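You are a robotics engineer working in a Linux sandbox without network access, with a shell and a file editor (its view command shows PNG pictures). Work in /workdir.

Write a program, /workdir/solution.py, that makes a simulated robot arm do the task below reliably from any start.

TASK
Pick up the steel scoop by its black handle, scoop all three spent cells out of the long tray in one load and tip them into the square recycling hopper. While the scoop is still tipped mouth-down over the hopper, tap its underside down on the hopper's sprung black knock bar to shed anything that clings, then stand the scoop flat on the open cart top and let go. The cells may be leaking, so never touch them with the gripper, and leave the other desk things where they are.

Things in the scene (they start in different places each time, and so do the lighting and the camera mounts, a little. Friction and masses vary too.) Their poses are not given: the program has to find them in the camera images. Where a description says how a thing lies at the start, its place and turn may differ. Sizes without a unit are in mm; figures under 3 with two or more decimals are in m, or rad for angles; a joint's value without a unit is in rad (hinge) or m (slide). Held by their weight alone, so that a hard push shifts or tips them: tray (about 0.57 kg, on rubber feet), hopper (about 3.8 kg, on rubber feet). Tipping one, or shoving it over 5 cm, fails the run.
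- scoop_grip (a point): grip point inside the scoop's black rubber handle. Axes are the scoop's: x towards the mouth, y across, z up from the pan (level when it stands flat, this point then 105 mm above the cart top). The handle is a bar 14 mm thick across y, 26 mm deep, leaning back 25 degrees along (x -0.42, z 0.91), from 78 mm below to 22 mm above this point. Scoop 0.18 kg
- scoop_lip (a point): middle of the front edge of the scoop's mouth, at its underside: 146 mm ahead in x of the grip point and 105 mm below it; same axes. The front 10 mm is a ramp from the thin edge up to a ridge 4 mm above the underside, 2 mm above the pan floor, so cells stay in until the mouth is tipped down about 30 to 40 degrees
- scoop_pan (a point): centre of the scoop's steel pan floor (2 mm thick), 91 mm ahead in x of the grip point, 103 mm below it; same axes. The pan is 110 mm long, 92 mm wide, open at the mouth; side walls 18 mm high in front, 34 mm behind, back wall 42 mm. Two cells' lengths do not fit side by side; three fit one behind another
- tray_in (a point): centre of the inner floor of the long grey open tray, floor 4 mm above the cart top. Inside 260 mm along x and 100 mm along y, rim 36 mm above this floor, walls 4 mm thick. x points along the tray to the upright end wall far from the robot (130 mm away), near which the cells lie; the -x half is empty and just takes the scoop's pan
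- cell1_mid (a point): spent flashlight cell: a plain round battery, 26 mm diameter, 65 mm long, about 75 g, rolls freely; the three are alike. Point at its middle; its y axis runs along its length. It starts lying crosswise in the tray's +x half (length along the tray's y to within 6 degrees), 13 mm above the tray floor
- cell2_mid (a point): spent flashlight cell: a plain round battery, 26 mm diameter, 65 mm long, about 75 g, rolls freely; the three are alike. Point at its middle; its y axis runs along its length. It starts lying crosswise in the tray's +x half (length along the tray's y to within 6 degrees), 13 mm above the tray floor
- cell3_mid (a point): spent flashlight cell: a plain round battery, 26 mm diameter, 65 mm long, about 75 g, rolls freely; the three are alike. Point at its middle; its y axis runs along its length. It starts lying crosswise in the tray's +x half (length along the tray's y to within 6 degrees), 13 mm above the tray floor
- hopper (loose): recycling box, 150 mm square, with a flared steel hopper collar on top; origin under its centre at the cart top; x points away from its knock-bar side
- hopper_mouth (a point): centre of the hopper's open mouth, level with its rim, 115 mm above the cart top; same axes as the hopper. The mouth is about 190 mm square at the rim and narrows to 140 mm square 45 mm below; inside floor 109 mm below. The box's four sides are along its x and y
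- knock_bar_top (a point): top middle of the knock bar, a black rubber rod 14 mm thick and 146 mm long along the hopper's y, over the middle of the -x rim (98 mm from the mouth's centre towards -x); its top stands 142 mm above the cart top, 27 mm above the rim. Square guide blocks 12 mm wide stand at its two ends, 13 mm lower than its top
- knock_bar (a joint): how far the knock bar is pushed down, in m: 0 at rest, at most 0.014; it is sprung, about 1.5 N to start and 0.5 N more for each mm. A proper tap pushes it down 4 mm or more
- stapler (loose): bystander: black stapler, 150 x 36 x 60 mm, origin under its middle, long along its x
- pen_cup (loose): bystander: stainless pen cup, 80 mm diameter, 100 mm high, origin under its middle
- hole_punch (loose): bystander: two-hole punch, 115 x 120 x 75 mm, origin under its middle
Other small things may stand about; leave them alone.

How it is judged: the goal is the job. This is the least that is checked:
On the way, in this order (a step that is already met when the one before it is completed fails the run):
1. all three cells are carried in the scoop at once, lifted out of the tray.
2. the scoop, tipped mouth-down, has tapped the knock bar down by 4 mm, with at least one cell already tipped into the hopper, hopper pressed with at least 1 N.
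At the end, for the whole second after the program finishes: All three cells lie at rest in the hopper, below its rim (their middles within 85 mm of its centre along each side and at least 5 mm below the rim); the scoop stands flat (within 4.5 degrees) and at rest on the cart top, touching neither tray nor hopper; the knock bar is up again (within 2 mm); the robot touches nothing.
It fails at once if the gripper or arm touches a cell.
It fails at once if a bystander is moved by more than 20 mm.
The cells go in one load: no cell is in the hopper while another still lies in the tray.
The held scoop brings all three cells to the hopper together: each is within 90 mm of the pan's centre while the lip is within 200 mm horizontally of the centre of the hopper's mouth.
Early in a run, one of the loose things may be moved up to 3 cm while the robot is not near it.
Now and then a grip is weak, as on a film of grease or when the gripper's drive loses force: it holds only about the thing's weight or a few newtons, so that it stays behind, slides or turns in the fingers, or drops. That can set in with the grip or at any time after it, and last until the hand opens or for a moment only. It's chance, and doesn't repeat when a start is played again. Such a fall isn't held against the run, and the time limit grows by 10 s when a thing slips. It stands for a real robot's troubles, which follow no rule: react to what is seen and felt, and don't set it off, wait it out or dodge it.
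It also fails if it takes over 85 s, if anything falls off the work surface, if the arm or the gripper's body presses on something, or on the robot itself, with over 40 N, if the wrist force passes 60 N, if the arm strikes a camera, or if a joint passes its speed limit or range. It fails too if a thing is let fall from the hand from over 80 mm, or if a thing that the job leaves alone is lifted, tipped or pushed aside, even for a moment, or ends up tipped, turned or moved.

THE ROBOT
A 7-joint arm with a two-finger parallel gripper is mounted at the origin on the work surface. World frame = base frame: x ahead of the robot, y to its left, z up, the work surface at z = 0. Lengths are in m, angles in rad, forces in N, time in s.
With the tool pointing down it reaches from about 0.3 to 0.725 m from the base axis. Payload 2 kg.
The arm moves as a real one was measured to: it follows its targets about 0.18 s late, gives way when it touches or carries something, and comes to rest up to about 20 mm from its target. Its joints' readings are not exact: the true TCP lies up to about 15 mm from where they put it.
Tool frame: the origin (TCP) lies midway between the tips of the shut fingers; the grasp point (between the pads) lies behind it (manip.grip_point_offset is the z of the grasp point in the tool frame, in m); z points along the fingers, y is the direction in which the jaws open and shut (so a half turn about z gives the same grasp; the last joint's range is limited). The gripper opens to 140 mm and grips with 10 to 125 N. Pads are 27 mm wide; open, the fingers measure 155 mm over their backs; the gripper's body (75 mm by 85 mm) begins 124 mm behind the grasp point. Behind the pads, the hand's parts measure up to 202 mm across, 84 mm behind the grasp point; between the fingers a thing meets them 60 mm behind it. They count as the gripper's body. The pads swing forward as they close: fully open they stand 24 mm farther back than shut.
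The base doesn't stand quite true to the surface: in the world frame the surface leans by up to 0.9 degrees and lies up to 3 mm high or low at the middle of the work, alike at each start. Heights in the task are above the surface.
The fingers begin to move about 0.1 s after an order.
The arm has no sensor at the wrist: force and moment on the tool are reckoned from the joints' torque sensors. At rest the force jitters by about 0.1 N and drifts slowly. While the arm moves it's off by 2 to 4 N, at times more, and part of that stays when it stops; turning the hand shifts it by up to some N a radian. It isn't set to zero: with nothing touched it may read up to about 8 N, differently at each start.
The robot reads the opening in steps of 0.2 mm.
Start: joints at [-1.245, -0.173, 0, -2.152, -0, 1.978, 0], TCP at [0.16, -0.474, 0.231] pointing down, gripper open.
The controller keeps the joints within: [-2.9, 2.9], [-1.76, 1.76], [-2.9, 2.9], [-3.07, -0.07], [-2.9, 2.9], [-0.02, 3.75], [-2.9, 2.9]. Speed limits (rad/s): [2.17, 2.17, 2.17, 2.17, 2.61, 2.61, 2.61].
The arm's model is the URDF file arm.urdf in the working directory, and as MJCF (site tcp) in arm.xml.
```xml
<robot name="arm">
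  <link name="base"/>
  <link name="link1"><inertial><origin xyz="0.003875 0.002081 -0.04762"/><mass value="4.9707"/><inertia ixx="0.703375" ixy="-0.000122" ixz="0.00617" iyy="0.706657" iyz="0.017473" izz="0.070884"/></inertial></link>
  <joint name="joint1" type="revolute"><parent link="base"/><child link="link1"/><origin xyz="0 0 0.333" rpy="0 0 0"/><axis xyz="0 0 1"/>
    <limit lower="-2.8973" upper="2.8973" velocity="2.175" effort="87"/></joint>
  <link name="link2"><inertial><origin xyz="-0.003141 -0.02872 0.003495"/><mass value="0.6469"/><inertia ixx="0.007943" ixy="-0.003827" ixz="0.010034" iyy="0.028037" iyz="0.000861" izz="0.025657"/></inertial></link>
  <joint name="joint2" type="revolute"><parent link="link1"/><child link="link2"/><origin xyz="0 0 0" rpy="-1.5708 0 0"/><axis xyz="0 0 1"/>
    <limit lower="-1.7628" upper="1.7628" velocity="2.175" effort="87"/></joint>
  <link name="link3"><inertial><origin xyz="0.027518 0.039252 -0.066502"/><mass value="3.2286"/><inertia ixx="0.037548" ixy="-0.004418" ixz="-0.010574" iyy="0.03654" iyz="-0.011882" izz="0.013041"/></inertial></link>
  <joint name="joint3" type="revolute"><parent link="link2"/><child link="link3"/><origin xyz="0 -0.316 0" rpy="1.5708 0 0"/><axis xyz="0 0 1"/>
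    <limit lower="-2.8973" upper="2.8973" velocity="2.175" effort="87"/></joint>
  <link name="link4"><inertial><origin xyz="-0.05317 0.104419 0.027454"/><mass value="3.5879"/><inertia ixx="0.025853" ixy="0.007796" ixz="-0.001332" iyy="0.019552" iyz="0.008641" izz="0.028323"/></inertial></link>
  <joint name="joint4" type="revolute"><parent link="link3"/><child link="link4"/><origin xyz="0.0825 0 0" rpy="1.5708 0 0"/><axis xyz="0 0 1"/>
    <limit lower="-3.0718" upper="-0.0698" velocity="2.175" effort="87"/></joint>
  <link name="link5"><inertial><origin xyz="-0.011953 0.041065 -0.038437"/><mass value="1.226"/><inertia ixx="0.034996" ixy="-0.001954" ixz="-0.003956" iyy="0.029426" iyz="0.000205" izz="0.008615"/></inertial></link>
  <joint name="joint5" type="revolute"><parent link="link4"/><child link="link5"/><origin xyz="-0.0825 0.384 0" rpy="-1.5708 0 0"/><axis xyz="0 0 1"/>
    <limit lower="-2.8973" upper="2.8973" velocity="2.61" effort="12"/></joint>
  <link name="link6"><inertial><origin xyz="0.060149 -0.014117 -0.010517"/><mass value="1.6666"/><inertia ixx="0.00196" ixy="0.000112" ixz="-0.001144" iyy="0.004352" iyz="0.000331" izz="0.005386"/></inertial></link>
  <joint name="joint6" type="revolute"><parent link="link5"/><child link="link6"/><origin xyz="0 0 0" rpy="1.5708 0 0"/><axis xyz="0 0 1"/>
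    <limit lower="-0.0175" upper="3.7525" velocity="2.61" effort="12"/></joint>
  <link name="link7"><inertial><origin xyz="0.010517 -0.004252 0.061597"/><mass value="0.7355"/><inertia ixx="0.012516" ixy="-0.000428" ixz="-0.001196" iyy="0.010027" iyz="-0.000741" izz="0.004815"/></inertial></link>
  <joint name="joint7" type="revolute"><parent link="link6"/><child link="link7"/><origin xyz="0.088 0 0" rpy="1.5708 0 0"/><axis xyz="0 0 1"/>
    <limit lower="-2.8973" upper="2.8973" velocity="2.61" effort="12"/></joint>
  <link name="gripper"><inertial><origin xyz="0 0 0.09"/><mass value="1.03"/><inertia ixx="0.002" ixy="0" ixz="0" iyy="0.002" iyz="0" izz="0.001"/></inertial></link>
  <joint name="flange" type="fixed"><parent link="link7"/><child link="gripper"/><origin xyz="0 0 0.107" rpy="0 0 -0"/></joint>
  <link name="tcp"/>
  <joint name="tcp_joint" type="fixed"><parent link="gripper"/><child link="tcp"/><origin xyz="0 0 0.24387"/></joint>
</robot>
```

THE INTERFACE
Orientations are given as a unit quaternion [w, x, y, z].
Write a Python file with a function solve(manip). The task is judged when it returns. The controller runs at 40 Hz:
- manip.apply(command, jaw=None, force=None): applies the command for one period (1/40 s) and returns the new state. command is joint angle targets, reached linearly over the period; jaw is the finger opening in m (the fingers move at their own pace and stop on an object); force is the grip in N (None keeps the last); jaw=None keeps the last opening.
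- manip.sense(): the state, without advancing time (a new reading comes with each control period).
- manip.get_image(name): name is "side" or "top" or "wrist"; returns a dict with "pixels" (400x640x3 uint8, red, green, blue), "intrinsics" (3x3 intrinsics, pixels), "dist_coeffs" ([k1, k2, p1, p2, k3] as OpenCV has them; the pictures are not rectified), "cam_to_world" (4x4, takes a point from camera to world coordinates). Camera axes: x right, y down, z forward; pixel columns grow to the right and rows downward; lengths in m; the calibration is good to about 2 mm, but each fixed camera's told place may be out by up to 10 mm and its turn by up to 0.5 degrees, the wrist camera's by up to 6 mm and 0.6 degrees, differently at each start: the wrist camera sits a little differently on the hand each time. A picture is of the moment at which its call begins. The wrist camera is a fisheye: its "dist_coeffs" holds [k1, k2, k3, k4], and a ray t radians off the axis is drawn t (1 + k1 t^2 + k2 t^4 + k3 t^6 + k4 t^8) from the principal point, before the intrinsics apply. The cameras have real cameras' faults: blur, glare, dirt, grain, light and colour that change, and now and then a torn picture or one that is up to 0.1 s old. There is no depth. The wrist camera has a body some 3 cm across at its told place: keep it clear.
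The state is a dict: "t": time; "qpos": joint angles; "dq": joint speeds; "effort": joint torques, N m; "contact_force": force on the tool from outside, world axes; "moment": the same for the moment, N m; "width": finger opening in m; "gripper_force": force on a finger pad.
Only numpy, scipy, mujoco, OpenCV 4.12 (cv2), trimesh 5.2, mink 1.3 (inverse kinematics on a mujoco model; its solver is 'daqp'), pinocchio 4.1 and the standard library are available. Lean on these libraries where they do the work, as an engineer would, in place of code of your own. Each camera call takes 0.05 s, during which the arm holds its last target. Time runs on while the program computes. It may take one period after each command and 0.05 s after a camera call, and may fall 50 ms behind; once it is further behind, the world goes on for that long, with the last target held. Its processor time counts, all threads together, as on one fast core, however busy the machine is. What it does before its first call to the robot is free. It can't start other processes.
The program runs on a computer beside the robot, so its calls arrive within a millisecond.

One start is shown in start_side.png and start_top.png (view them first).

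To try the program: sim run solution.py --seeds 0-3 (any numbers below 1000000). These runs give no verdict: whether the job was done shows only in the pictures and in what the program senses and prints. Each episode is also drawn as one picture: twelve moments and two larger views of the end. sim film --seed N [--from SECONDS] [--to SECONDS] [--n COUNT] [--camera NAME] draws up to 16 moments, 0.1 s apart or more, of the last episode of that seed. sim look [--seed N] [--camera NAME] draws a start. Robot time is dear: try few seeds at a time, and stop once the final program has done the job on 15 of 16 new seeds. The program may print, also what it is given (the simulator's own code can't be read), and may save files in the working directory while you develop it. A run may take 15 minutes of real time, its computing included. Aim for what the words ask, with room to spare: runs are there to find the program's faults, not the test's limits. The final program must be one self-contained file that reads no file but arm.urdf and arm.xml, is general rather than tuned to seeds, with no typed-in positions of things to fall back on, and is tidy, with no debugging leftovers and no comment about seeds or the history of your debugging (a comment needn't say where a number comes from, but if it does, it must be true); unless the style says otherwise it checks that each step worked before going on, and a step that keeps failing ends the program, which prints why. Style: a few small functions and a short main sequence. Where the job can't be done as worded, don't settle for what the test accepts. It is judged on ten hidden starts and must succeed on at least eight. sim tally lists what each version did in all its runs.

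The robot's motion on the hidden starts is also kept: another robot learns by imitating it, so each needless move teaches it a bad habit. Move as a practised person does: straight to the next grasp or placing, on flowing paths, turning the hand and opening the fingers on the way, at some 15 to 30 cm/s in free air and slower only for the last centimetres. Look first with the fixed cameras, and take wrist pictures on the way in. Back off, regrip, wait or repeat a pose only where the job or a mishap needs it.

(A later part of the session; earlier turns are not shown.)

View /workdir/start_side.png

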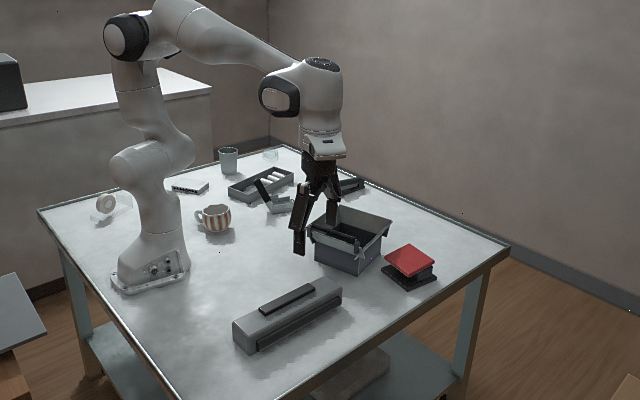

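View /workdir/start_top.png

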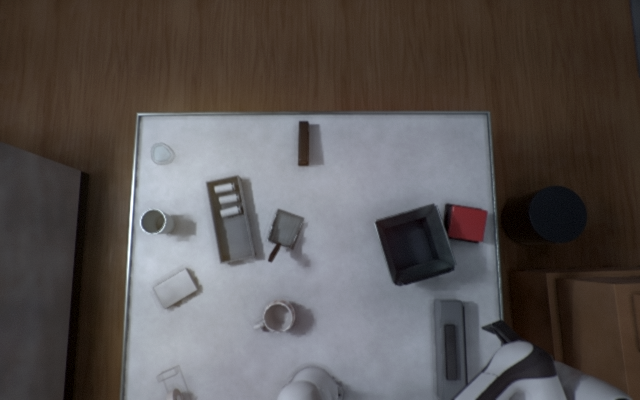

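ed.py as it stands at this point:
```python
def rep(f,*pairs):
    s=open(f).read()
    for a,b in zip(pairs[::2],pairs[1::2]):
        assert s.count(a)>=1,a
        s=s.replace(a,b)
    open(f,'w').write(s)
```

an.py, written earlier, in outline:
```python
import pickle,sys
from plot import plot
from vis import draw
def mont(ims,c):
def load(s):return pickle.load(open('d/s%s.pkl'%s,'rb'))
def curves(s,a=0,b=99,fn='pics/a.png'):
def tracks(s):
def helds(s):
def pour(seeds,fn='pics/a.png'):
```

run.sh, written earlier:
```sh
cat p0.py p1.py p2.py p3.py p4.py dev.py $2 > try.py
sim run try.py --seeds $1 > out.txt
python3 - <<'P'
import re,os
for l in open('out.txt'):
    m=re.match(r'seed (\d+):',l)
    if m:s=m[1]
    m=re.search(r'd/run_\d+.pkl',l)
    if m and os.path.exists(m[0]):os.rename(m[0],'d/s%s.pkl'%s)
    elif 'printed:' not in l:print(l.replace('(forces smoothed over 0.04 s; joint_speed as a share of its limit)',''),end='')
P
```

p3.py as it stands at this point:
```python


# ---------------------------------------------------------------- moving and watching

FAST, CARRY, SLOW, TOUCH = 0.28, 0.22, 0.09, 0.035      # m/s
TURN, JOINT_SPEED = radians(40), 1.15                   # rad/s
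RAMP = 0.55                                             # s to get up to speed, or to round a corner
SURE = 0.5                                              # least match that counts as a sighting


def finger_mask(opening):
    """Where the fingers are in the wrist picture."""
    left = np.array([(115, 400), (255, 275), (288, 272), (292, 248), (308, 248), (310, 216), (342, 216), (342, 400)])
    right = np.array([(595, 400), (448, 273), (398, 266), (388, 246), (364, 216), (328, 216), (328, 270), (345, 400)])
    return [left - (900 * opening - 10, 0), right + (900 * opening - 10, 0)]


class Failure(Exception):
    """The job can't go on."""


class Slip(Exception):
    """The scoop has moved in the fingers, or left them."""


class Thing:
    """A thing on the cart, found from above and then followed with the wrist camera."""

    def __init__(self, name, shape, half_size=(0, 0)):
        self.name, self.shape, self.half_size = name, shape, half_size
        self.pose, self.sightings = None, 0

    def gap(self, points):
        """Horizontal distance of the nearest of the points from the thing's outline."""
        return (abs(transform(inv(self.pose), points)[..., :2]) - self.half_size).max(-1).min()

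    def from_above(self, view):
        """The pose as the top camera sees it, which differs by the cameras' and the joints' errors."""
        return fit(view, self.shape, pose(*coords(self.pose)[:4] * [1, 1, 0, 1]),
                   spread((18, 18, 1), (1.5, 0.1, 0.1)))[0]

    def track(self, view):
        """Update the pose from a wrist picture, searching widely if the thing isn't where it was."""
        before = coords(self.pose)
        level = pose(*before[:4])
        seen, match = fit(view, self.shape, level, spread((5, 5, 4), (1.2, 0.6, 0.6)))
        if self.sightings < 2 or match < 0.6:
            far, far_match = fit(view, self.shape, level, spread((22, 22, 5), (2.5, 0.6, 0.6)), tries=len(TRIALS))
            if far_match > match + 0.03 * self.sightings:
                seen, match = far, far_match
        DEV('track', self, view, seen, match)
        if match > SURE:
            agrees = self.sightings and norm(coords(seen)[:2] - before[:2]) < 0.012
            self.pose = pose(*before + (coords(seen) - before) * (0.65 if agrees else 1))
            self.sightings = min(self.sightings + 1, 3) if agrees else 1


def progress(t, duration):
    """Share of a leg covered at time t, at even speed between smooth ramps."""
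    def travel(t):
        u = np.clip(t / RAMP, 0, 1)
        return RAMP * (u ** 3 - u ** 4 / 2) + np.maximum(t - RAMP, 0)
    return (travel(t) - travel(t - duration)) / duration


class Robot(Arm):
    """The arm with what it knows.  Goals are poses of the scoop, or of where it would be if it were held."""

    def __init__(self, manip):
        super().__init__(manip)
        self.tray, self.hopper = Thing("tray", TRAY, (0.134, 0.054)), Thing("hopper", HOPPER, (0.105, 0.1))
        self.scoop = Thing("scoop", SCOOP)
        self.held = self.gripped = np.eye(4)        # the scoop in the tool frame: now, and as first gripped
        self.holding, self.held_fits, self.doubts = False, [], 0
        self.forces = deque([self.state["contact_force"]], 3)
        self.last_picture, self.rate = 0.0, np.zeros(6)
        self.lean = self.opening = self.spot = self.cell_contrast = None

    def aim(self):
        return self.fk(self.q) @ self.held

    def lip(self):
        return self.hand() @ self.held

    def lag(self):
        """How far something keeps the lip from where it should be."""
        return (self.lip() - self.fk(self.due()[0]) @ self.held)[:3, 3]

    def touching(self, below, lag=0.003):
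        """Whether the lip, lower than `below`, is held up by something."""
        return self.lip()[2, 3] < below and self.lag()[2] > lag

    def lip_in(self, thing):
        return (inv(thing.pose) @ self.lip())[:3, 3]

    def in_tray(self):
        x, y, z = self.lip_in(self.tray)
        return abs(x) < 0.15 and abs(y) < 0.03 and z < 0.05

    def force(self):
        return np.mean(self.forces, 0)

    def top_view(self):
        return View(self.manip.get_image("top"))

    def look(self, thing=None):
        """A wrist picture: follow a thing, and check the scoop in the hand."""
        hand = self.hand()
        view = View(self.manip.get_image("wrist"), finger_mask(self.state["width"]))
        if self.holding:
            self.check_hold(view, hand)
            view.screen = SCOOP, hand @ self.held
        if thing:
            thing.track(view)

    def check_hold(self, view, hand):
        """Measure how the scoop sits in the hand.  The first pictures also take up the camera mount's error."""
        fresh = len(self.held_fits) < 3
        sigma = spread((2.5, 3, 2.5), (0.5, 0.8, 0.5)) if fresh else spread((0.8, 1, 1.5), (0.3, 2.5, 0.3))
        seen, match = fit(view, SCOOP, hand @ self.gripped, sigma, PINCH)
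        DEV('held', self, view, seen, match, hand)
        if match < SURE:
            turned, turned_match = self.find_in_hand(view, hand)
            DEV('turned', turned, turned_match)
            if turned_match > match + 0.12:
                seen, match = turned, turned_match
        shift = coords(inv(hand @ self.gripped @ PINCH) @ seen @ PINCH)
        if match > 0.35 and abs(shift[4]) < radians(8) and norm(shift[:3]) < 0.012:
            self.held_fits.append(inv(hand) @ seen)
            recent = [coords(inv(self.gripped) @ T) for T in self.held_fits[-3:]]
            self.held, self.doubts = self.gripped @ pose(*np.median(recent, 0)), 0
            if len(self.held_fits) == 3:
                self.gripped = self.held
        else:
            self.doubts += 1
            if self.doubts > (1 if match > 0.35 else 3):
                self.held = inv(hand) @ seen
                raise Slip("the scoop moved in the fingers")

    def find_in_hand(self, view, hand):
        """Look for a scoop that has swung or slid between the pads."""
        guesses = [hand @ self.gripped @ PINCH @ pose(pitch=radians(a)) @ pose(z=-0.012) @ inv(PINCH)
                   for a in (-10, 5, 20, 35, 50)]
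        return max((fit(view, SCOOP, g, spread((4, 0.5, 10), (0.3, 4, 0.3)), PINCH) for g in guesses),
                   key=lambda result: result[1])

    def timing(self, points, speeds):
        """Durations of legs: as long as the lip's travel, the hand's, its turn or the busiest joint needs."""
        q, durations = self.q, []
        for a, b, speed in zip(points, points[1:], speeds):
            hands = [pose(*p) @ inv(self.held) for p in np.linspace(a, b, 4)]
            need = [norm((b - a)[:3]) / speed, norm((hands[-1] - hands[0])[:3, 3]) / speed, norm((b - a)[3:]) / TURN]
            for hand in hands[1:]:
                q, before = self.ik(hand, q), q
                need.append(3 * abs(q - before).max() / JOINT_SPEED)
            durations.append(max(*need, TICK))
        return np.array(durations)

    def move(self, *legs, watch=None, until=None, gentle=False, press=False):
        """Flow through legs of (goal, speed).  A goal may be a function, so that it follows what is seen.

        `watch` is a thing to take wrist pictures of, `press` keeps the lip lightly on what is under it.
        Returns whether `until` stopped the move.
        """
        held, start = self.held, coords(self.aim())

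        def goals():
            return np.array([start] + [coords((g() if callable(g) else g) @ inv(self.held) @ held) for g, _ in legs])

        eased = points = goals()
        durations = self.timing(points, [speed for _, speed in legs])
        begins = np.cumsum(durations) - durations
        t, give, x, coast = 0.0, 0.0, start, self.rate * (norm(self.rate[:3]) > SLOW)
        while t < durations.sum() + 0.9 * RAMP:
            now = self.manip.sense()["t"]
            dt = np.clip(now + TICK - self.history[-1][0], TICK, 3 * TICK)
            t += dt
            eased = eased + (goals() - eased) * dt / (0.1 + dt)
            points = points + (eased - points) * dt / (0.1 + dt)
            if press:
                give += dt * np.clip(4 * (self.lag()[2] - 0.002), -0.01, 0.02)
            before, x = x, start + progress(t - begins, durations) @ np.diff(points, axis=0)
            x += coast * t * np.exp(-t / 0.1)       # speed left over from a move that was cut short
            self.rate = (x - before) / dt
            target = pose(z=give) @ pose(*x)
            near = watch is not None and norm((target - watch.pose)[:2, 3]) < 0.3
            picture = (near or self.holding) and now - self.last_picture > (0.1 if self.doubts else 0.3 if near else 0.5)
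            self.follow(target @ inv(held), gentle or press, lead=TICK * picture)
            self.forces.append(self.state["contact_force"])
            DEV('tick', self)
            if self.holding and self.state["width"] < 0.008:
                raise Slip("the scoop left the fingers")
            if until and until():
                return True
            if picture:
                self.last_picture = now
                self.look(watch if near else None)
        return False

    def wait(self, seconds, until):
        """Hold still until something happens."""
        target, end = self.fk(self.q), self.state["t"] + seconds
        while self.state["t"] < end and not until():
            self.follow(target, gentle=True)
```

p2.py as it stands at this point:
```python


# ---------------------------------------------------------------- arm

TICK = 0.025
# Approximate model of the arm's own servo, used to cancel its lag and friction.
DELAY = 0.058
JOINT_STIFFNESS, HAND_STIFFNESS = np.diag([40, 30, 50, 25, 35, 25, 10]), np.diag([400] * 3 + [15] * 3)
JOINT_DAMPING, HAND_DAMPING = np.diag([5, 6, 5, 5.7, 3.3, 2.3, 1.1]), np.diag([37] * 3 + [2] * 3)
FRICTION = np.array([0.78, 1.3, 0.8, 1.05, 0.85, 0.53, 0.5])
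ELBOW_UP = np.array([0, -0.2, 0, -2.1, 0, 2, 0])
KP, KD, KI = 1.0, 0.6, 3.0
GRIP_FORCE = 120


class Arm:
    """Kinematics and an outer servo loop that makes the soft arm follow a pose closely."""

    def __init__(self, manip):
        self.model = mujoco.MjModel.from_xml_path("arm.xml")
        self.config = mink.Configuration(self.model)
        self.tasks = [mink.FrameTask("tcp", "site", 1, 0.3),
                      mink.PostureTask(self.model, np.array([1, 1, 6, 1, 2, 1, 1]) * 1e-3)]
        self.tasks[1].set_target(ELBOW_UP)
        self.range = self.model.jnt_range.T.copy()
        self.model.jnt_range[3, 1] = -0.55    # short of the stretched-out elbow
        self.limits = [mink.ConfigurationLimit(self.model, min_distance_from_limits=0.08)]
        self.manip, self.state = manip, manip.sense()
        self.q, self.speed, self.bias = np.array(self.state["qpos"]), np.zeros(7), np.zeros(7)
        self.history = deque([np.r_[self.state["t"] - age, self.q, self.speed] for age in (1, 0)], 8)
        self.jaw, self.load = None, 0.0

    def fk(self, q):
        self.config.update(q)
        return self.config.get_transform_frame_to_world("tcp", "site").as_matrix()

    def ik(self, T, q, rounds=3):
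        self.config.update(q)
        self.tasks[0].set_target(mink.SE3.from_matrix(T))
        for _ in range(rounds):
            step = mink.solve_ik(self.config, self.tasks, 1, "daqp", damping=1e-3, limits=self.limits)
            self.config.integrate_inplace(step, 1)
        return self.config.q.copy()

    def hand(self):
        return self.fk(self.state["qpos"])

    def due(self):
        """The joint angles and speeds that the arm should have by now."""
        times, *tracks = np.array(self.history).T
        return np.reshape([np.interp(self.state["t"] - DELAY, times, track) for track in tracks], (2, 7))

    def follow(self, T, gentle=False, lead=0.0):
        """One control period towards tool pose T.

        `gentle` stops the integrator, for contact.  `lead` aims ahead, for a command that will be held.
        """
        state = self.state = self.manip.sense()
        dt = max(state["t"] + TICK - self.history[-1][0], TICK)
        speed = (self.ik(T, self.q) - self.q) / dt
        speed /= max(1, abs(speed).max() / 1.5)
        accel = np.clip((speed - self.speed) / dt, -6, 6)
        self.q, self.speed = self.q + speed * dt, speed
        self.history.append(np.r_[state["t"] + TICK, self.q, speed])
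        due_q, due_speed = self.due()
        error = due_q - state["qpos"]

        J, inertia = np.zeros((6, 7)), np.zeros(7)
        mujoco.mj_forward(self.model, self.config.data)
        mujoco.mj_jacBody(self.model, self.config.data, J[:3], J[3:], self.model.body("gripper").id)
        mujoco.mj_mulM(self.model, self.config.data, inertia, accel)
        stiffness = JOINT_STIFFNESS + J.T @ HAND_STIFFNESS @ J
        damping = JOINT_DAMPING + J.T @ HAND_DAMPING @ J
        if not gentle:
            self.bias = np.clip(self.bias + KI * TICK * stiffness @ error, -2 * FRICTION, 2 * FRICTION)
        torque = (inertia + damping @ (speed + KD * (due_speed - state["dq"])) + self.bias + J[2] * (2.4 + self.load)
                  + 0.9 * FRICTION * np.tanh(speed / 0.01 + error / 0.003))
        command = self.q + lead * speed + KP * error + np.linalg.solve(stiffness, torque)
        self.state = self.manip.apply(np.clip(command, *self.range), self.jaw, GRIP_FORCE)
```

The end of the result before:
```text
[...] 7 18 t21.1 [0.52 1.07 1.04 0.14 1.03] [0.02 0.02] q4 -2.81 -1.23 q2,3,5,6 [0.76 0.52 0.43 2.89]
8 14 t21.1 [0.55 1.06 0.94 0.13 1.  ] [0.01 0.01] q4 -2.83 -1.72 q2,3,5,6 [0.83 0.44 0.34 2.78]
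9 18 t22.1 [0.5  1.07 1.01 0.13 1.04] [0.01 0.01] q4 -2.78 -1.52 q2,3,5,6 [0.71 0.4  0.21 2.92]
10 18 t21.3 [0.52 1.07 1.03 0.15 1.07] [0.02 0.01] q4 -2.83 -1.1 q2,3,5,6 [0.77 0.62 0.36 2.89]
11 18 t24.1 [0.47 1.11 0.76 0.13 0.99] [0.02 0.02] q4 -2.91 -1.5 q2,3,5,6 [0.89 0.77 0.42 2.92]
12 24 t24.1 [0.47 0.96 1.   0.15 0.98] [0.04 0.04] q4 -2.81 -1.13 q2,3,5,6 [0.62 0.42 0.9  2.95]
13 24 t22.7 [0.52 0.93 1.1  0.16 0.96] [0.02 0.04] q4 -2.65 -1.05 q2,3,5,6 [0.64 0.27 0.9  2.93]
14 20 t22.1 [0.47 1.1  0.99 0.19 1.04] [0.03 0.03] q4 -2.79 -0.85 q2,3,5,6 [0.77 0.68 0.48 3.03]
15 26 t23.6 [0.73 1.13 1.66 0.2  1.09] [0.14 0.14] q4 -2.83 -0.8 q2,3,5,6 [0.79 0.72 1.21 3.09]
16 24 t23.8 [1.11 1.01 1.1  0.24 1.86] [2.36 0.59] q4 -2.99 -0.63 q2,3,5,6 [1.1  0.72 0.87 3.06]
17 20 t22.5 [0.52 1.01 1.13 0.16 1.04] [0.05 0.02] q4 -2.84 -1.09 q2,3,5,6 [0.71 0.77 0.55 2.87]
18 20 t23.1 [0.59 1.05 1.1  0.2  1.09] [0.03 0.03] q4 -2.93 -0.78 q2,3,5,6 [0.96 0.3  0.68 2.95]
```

```bash
cd /workdir; python3 - <<'E'
from ed import rep
rep('p3.py','''            t += dt
''','''            pace = min(1.0, pace * np.clip(1.3 / (abs(self.speed).max() + 1e-6), 0.93, 1.03))
            t += dt * max(pace, 0.3)
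''','t, give, x, coast = 0.0, 0.0,','t, pace, give, x, coast = 0.0, 1.0, 0.0,')
rep('p2.py','/ dt, -6, 6)','/ dt, -4, 4)')
E
sh run.sh 2-7; sim tally | tail -2; python3 an.py "pour(range(2,8));ends(range(2,8))"
```

View /workdir/pics/b.png

```text
seed 2: ran (25.5 s, 0.28 s of it while the program computed)
  peaks : {'wrist_N': 10.19, 'joint_speed': 0.51}
    lean 20 [1.18 1.33 1.15]
    landed [-16.  -1.   5.  -0. 362.  -2.]
    pushed [131.  -1.   5.   0.  46.   0.]
    left [] []
    tap [  3.  -1. -18.] 13
    count 4.68
    Done.
    marks close:4.8 lift:5.2 push:9.1 carry:11.8 tipped:18.4 tap:18.4 park:19.6 open:22.9
seed 3: ran (24.79 s, 0.24 s of it while the program computed)
  peaks : {'wrist_N': 7.72, 'joint_speed': 0.5}
    lean 18 [0.73 0.72 0.72]
    landed [-16.   1.   3.  -0. 363.   2.]
    pushed [131.   1.   5.  -2.  44.   2.]
    left [] []
    tap [ 2. -0. -9.] 12
    count 3.87
    Done.
    marks close:4.6 lift:5.0 push:8.8 carry:11.4 tipped:17.9 tap:18.0 park:18.9 open:22.1
seed 4: ran (23.05 s, 0.25 s of it while the program computed)
  peaks : {'wrist_N': 6.28, 'joint_speed': 0.52}
    lean 18 [0.93 1.02 1.04]
    landed [-21.  -2.   7.  -1. 372.  -1.]
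    pushed [131.  -1.   5.  -2.  43.  -0.]
    left [] []
    tap [ 3. -1. -6.] 12
    count 3.41
    Done.
    marks close:4.5 lift:4.8 push:8.2 carry:10.8 tipped:16.7 tap:16.7 park:17.6 open:20.4
seed 5: ran (25.31 s, 0.23 s of it while the program computed)
  peaks : {'wrist_N': 6.5, 'joint_speed': 0.57}
    lean 20 [0.95 0.89 0.7 ]
    landed [-16.   1.   7.  -1. 363.   5.]
    pushed [132.   1.   6.  -1.  43.   2.]
    left [] []
    tap [ 2. -0. -2.] 9
    count 3.07
    Done.
    marks close:5.0 lift:5.3 push:8.9 carry:11.5 tipped:18.2 tap:18.3 park:19.1 open:22.7
seed 6: ran (25.72 s, 0.37 s of it while the program computed)
  peaks : {'wrist_N': 6.91, 'joint_speed': 0.51}
    lean 14 [0.66 1.24 1.33]
    landed [-16.  -2.  -5.  -1. 362.  -4.]
    pushed [133.  -1.  -4.   1.  44.  -4.]
    left [] []
    tap [  3.  -0. -22.] 8
    count 4.79
    Done.
    marks close:5.2 lift:5.6 push:9.8 carry:12.4 tipped:18.6 tap:18.6 park:19.8 open:23.1
seed 7: ran (24.02 s, 0.35 s of it while the program computed)
  peaks : {'wrist_N': 6.26, 'joint_speed': 0.52}
    lean 18 [0.79 0.89 0.88]
    landed [-16.   1.   5.   1. 362.   3.]
    pushed [132.   1.   5.  -3.  42.   2.]
    left [] []
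    tap [ 3.  1. -4.] 10
    count 3.53
    Done.
    marks close:5.1 lift:5.4 push:8.8 carry:11.4 tipped:17.3 tap:17.4 park:18.2 open:21.4
seed 2 drawn, picture: /workdir/pics/film_31_2.png
seed 3 drawn, picture: /workdir/pics/film_31_3.png
seed 4 drawn, picture: /workdir/pics/film_31_4.png
seed 5 drawn, picture: /workdir/pics/film_31_5.png
seed 6 drawn, picture: /workdir/pics/film_31_6.png
seed 7 drawn, picture: /workdir/pics/film_31_7.png
6 run
version 6, try.py: 6 runs, on seeds 2-7; peak wrist force 10 N, highest fall 46 mm, largest shift of a thing to be left alone 0 mm
The program as it stands hasn't run.
```

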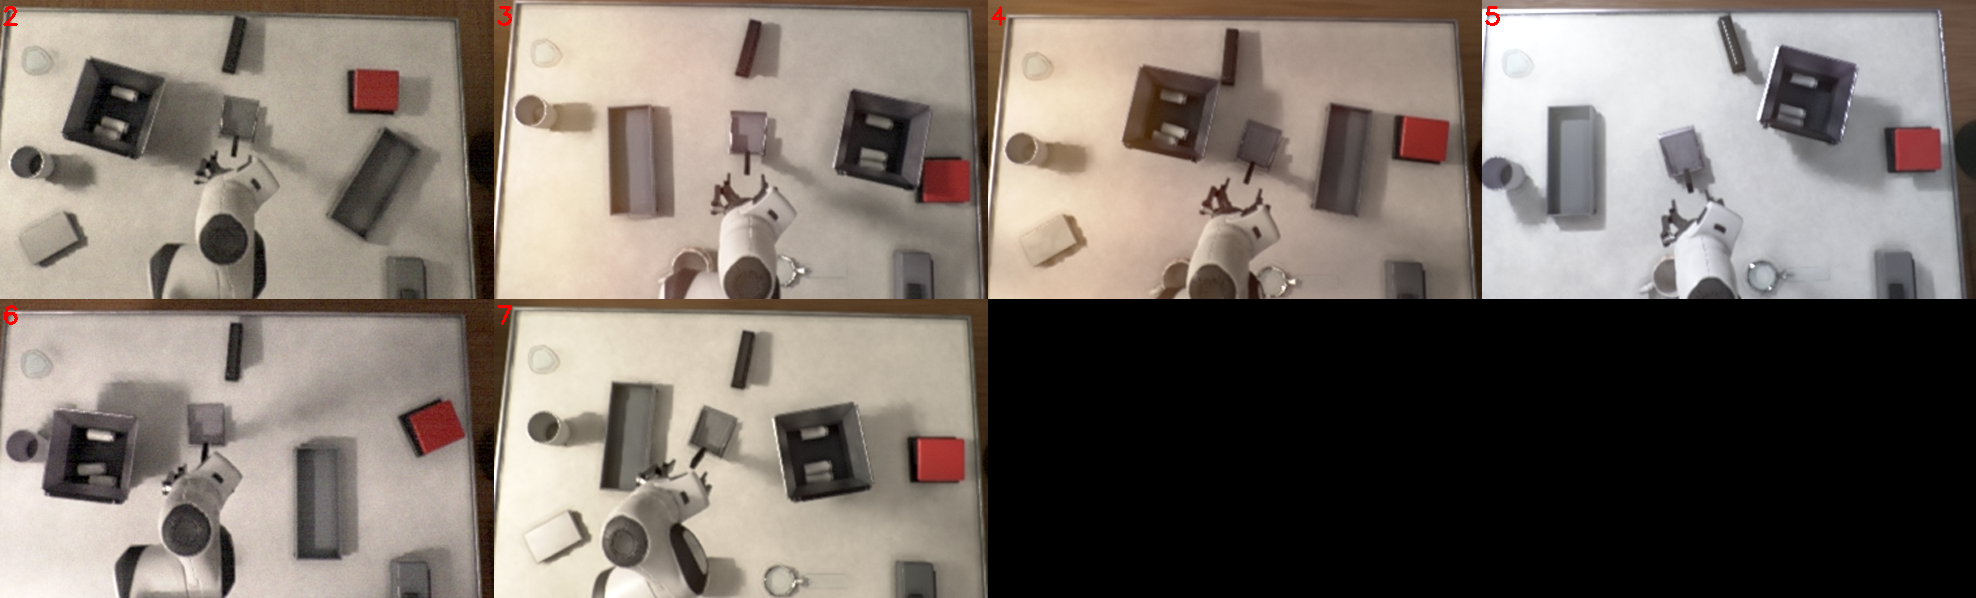

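```bash
cd /workdir; cat > t5.py <<'E'
from an import *
tracks(6)
ims=[]
for s in (6,5,2):
    L=load(s)
    for name,i in (('scoop',-3),('tray',-9),('hopper',-9),('hopper',-3)):
        t,n,_,T,m,sc=[x for x in L['track'] if x[2]==name and x[4]>0][i];p=L['pics'][n][2];ims.append(draw(p,View(p,finger_mask(.012 if sc is not None else .066),sc is not None and (SCOOP,sc)),[(SH[name],T)],390))
    t,n,T,m,h=L['held'][6];p=L['pics'][n][2];ims.append(draw(p,View(p,finger_mask(.012)),[(SCOOP,T)],390))
cv2.imwrite('pics/b.png',mont(ims,5))
rows=[]
for s in range(2,8):
    L=load(s);t1=[t for t,m in L['mark'] if m=='tipped'][0];K=L['tick'];t=np.array([k['t'] for k in K])-t1;tt=np.arange(-4,2,.025)
    F=np.array([[*(k['contact_force']@k['hopper'][:3,:3]),min((inv(k['hopper'])@k['lip'])[2,3]*200-18,6)] for k in K]);rows.append(np.array([np.interp(tt,t,f) for f in F.T]).T)
plot('pics/a.png',tt,rows,H=200)
E
python3 t5.py
```

View /workdir/pics/b.png

View /workdir/pics/a.png

```text
2.6 1 scoop [686.2  72.   -4.9   1.4  -0.2   0.2] 0.57
2.9 2 scoop [690.3  74.1  -9.    1.6  -0.1   0.3] 0.61
3.2 3 scoop [689.9  70.5  -6.5   1.5  -0.   -0.2] 0.73
3.5 4 scoop [691.1  71.9  -8.    1.3  -0.1   0.4] 0.58
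3.8 5 scoop [689.6  74.4  -5.    1.7  -0.2   0.4] 0.65
4.1 6 scoop [669.4  66.   -2.7   1.8  -0.2   0.4] 0.61
4.5 7 scoop [668.1  65.6   1.6   1.7  -0.4  -0.2] 0.66
4.8 8 scoop [666.7  66.8   3.8   2.   -0.5  -0.1] 0.66
5.1 9 scoop [666.   67.6   4.4   2.2  -0.5  -0.1] 0.67
7.0 13 tray [ 421.4 -215.4    8.6   -0.2   -0.2   -0. ] 0.50
7.3 14 tray [ 418.3 -215.6    8.6   -0.2    0.2    0.5] 0.44
7.7 15 tray [ 417.8 -216.2    7.6   -0.2    0.1    0.5] 0.47
8.0 16 tray [ 416.7 -220.     9.6   -0.5   -0.3    0.1] 0.56
8.3 17 tray [ 416.3 -218.4    9.6   -0.4    0.1   -0. ] 0.75
8.6 18 tray [ 416.4 -217.     9.    -0.3    0.1   -0.1] 0.75
8.9 19 tray [ 416.7 -215.8    8.9   -0.2    0.1   -0.2] 0.80
9.2 20 tray [ 417.1 -215.5    7.3   -0.3    0.1   -0.1] 0.80
9.6 21 tray [ 417.4 -214.8    7.6   -0.2    0.1   -0.1] 0.78
9.9 22 tray [ 417.3 -214.4    8.2   -0.2    0.1   -0.1] 0.77
10.2 23 tray [ 417.3 -214.5    8.7   -0.2    0.    -0.2] 0.76
10.5 24 tray [ 417.2 -213.6    8.4   -0.3   -0.    -0.4] 0.70
10.8 25 tray [ 417.4 -212.1    8.6   -0.2    0.    -0.3] 0.70
11.1 26 tray [ 417.5 -211.4    8.6   -0.1    0.1   -0.4] 0.71
11.5 27 tray [ 417.7 -210.7    8.6    0.     0.2   -0.4] 0.67
11.8 28 tray [ 418.3 -210.8    9.    -0.1   -0.1   -0.4] 0.68
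12.1 29 tray [ 418.3 -210.6    8.8   -0.1   -0.1   -0.2] 0.61
12.4 30 tray [ 418.2 -210.5    8.9    0.    -0.1   -0.2] 0.56
14.5 35 hopper [525.9 317.9   5.   -6.   -0.1  -0.1] 0.71
14.8 36 hopper [526.2 317.8   8.5  -5.7  -0.2   0.2] 0.65
15.1 37 hopper [528.2 323.1   9.5  -5.9  -0.4  -0.1] 0.65
15.5 39 hopper [528.8 324.   12.1  -6.4  -0.6  -0. ] 0.69
15.8 40 hopper [529.4 321.9  11.9  -6.3  -0.7   0.1] 0.68
16.1 41 hopper [528.5 322.   13.   -6.6  -0.8   0.1] 0.64
16.4 42 hopper [527.8 321.3  13.7  -6.4  -0.7   0.1] 0.75
16.7 43 hopper [524.3 321.5  13.2  -6.5   1.   -0.1] 0.62
17.0 44 hopper [527.7 314.4  13.5  -6.7   0.2   0.1] 0.68
17.3 45 hopper [528.7 315.5  12.8  -6.8   0.   -0.1] 0.72
17.6 46 hopper [528.6 314.7  12.9  -6.8   0.    0.1] 0.71
17.9 47 hopper [529.5 314.9  10.6  -6.8  -0.2  -0.1] 0.78
18.3 48 hopper [529.2 315.   11.4  -6.8   0.    0. ] 0.00
18.6 49 hopper [529.2 315.   11.4  -6.8   0.    0. ] 0.00
24.3 59 scoop [666.6  67.   11.9   2.2  -1.1   0.1] 0.76
```

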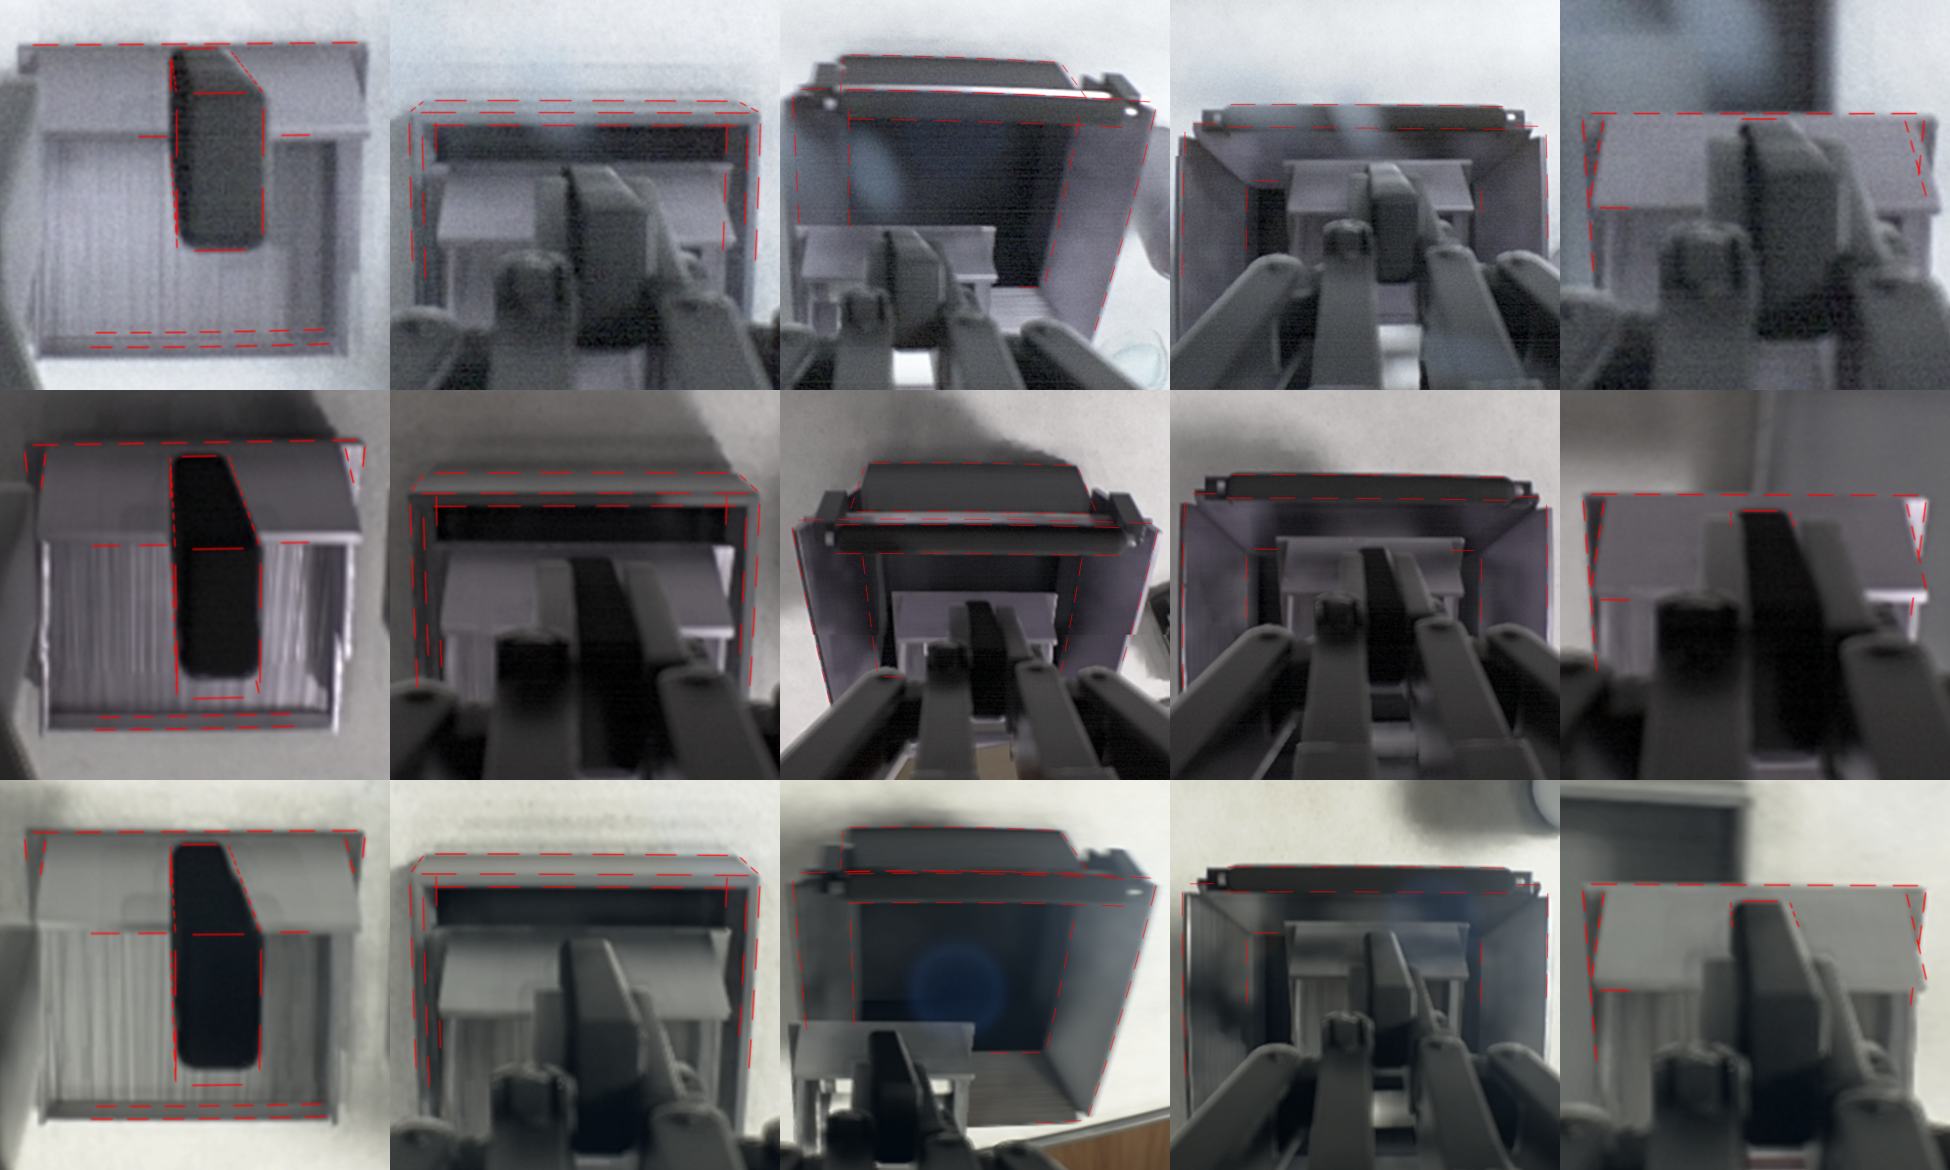

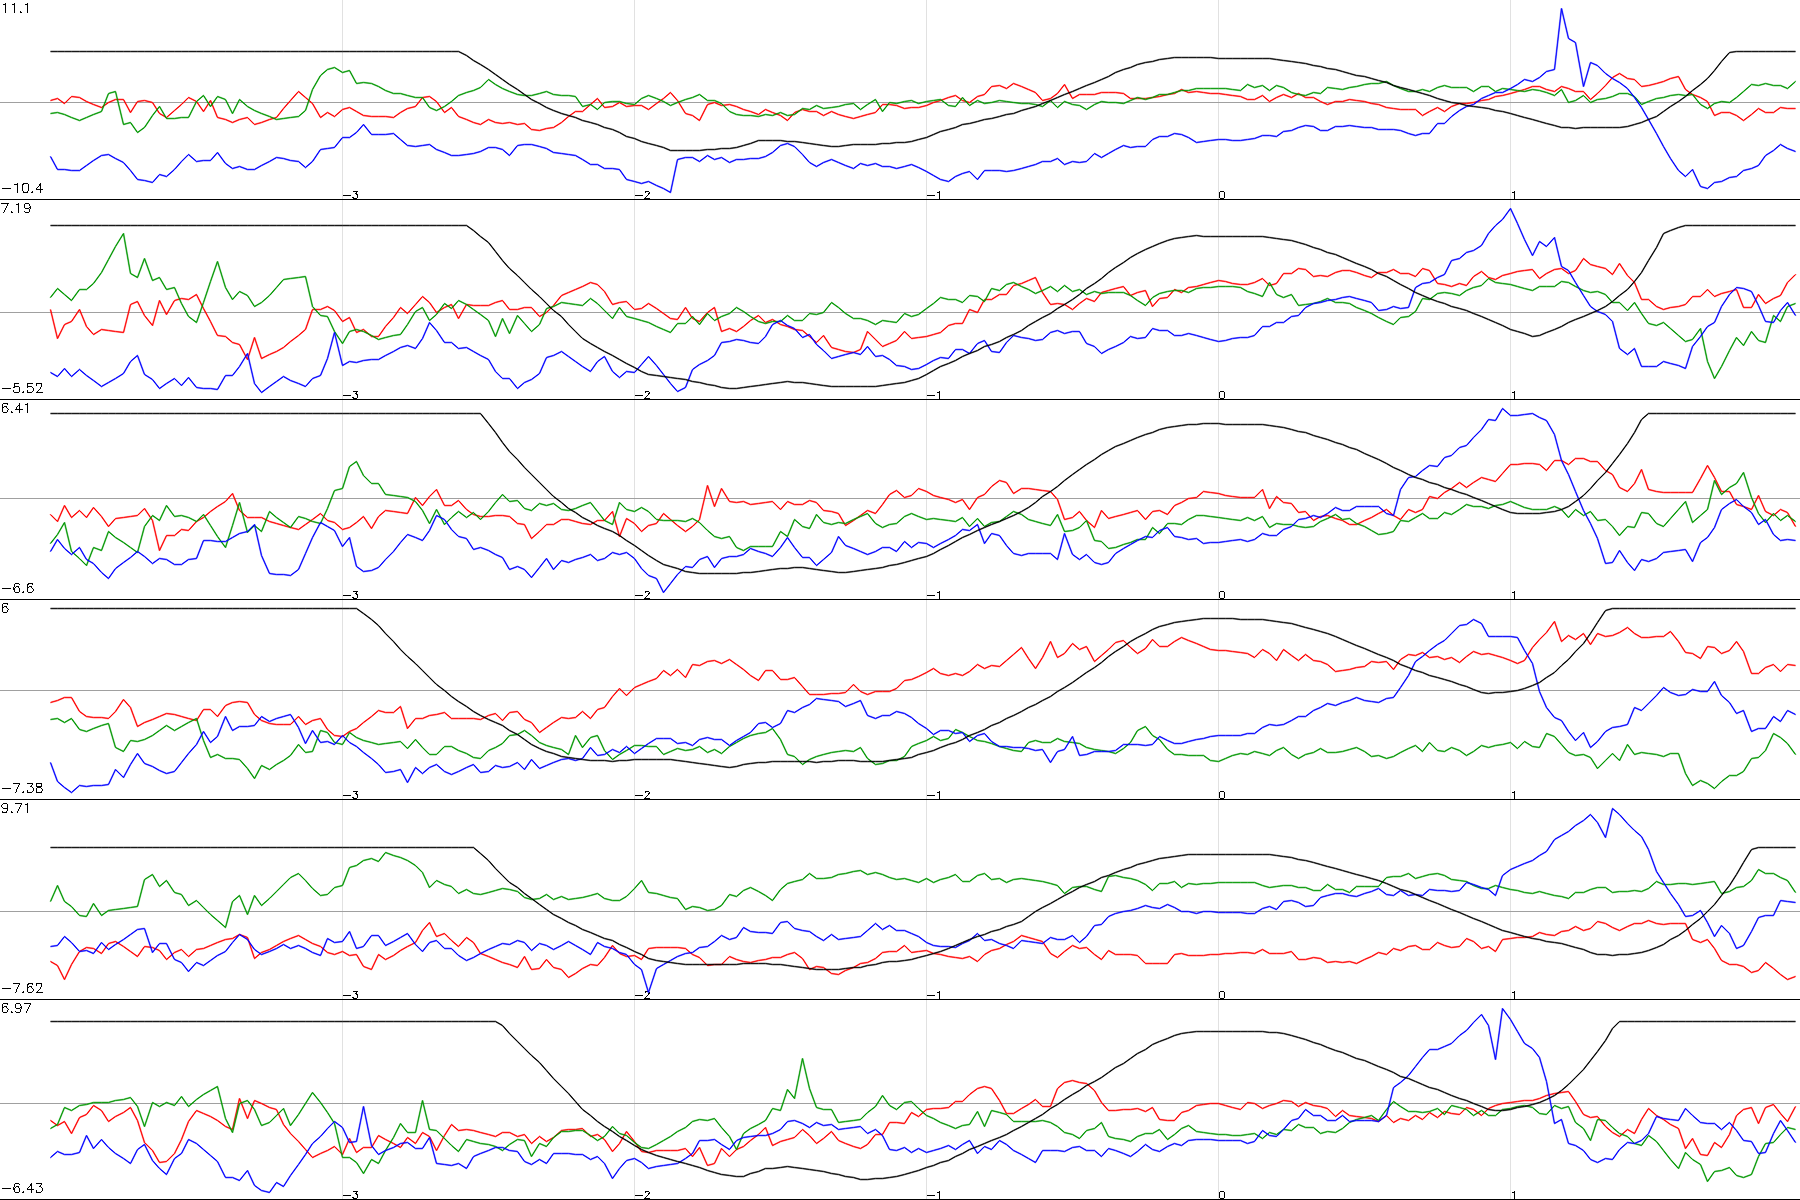

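```bash
cd /workdir; cat > t6.py <<'E'
from an import *
from multiprocessing import Pool
def mk(p):
    hx0,hx1,hw,hz0,hz1,bw,bz,fw,w0,w1,xs,w2,bx=p
    HE=list(1000*transform(HANDLE,np.array(box(hx0,hx1,hw,hz0,hz1))/1000))
    side=[[((-108,w0*s,34),(xs,w1*s,34)),((xs,w1*s,18),(0,w2*s,18))] for s in(-1,1)]
    return Shape(ring(-110,0,fw,0)+HE+[((bx,-bw,bz),(bx,bw,bz)),((-10,-43,4),(-10,43,4))]+[((-110,y,2),(-110,y,42)) for y in(-bw,bw)]+side[0]+side[1],
      [HE,box(-110,bx,bw,0,bz),box(-110,-5,fw,0,2)]+[[(-110,w0*s,0),(-110,w0*s,34),(xs,w1*s,34),(0,w2*s,18),(0,w2*s,0),(0,(w2-2)*s,0),(0,(w2-2)*s,18)] for s in(-1,1)],11,black=HE)
V=[]
for s in range(8):
    L=load(s);X=[x for x in L['track'] if x[2]=='scoop']
    for t,n,_,T,m,sc in X[-5:]:V.append((s,View(L['pics'][n][2],finger_mask(.066)),pose(*coords(T)[:4])))
def ev(p,full=0):
    S=mk(p);r=[fit(v,S,T,spread((5,5,4),(1.2,.6,.6)),tries=300) for _,v,T in V]
    return r if full else np.mean([m for _,m in r])
p=np.array([-13,11,7,-78,21,41,42,46,41,43.5,-55,46,-108.]);st=np.array([1,1,.4,1,1.5,.5,1,.5,.7,.7,6,.5,1])
with Pool(4) as P:
  for it in range(2):
    for j in range(len(p)):
        c=[p+np.eye(len(p))[j]*st[j]*k for k in(-2,-1,0,1,2)];r=P.map(ev,c);p=c[int(np.argmax(np.array(r)-.001*abs(np.arange(-2,3))))]
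    print(p,max(r))
print(np.array([T[2,3]*1e3 for _,_,T in V]).reshape(8,-1));print(np.array([T[2,3]*1e3 for T,_ in ev(p,1)]).reshape(8,-1))
E
OMP_NUM_THREADS=1 OPENBLAS_NUM_THREADS=1 python3 t6.py
```

```text
multiprocessing.pool.RemoteTraceback: 
"""
Traceback (most recent call last):
  File "/workdir/t6.py", line 14, in ev
    S=mk(p);r=[fit(v,S,T,spread((5,5,4),(1.2,.6,.6)),tries=300) for _,v,T in V]
  File "/workdir/t6.py", line 7, in mk
    return Shape(ring(-110,0,fw,0)+HE+[((bx,-bw,bz),(bx,bw,bz)),((-10,-43,4),(-10,43,4))]+[((-110,y,2),(-110,y,42)) for y in(-bw,bw)]+side[0]+side[1],
  File "<string>", line 68, in __init__
  File "scipy/spatial/_qhull.pyx", line 2492, in scipy.spatial._qhull.ConvexHull.__init__
  File "scipy/spatial/_qhull.pyx", line 356, in scipy.spatial._qhull._Qhull.__init__
scipy.spatial._qhull.QhullError: QH6013 qhull input error: input is less than 3-dimensional since all points have the same x coordinate -0.11

While executing:  | qhull i Qt
Options selected for Qhull 2020.2.r 2020/08/31:
  run-id 729205025  incidence  Qtriangulate  _pre-merge  _zero-centrum
  _max-width 0.08  Error-roundoff 1.5e-16  _one-merge 1.1e-15
  _near-inside 5.3e-15  Visible-distance 3.1e-16  U-max-coplanar 3.1e-16
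  Width-outside 6.1e-16  _wide-facet 1.8e-15  _maxoutside 1.2e-15

"""

The above exception was the direct cause of the following exception:

Traceback (most recent call last):
  File "/workdir/t6.py", line 20, in <module>
    c=[p+np.eye(len(p))[j]*st[j]*k for k in(-2,-1,0,1,2)];r=P.map(ev,c);p=c[int(np.argmax(np.array(r)-.001*abs(np.arange(-2,3))))]
                                                            ~~~~~^^^^^^
scipy.spatial._qhull.QhullError: QH6013 qhull input error: input is less than 3-dimensional since all points have the same x coordinate -0.11

While executing:  | qhull i Qt
Options selected for Qhull 2020.2.r 2020/08/31:
  run-id 729205025  incidence  Qtriangulate  _pre-merge  _zero-centrum
  _max-width 0.08  Error-roundoff 1.5e-16  _one-merge 1.1e-15
  _near-inside 5.3e-15  Visible-distance 3.1e-16  U-max-coplanar 3.1e-16
  Width-outside 6.1e-16  _wide-facet 1.8e-15  _maxoutside 1.2e-15
```

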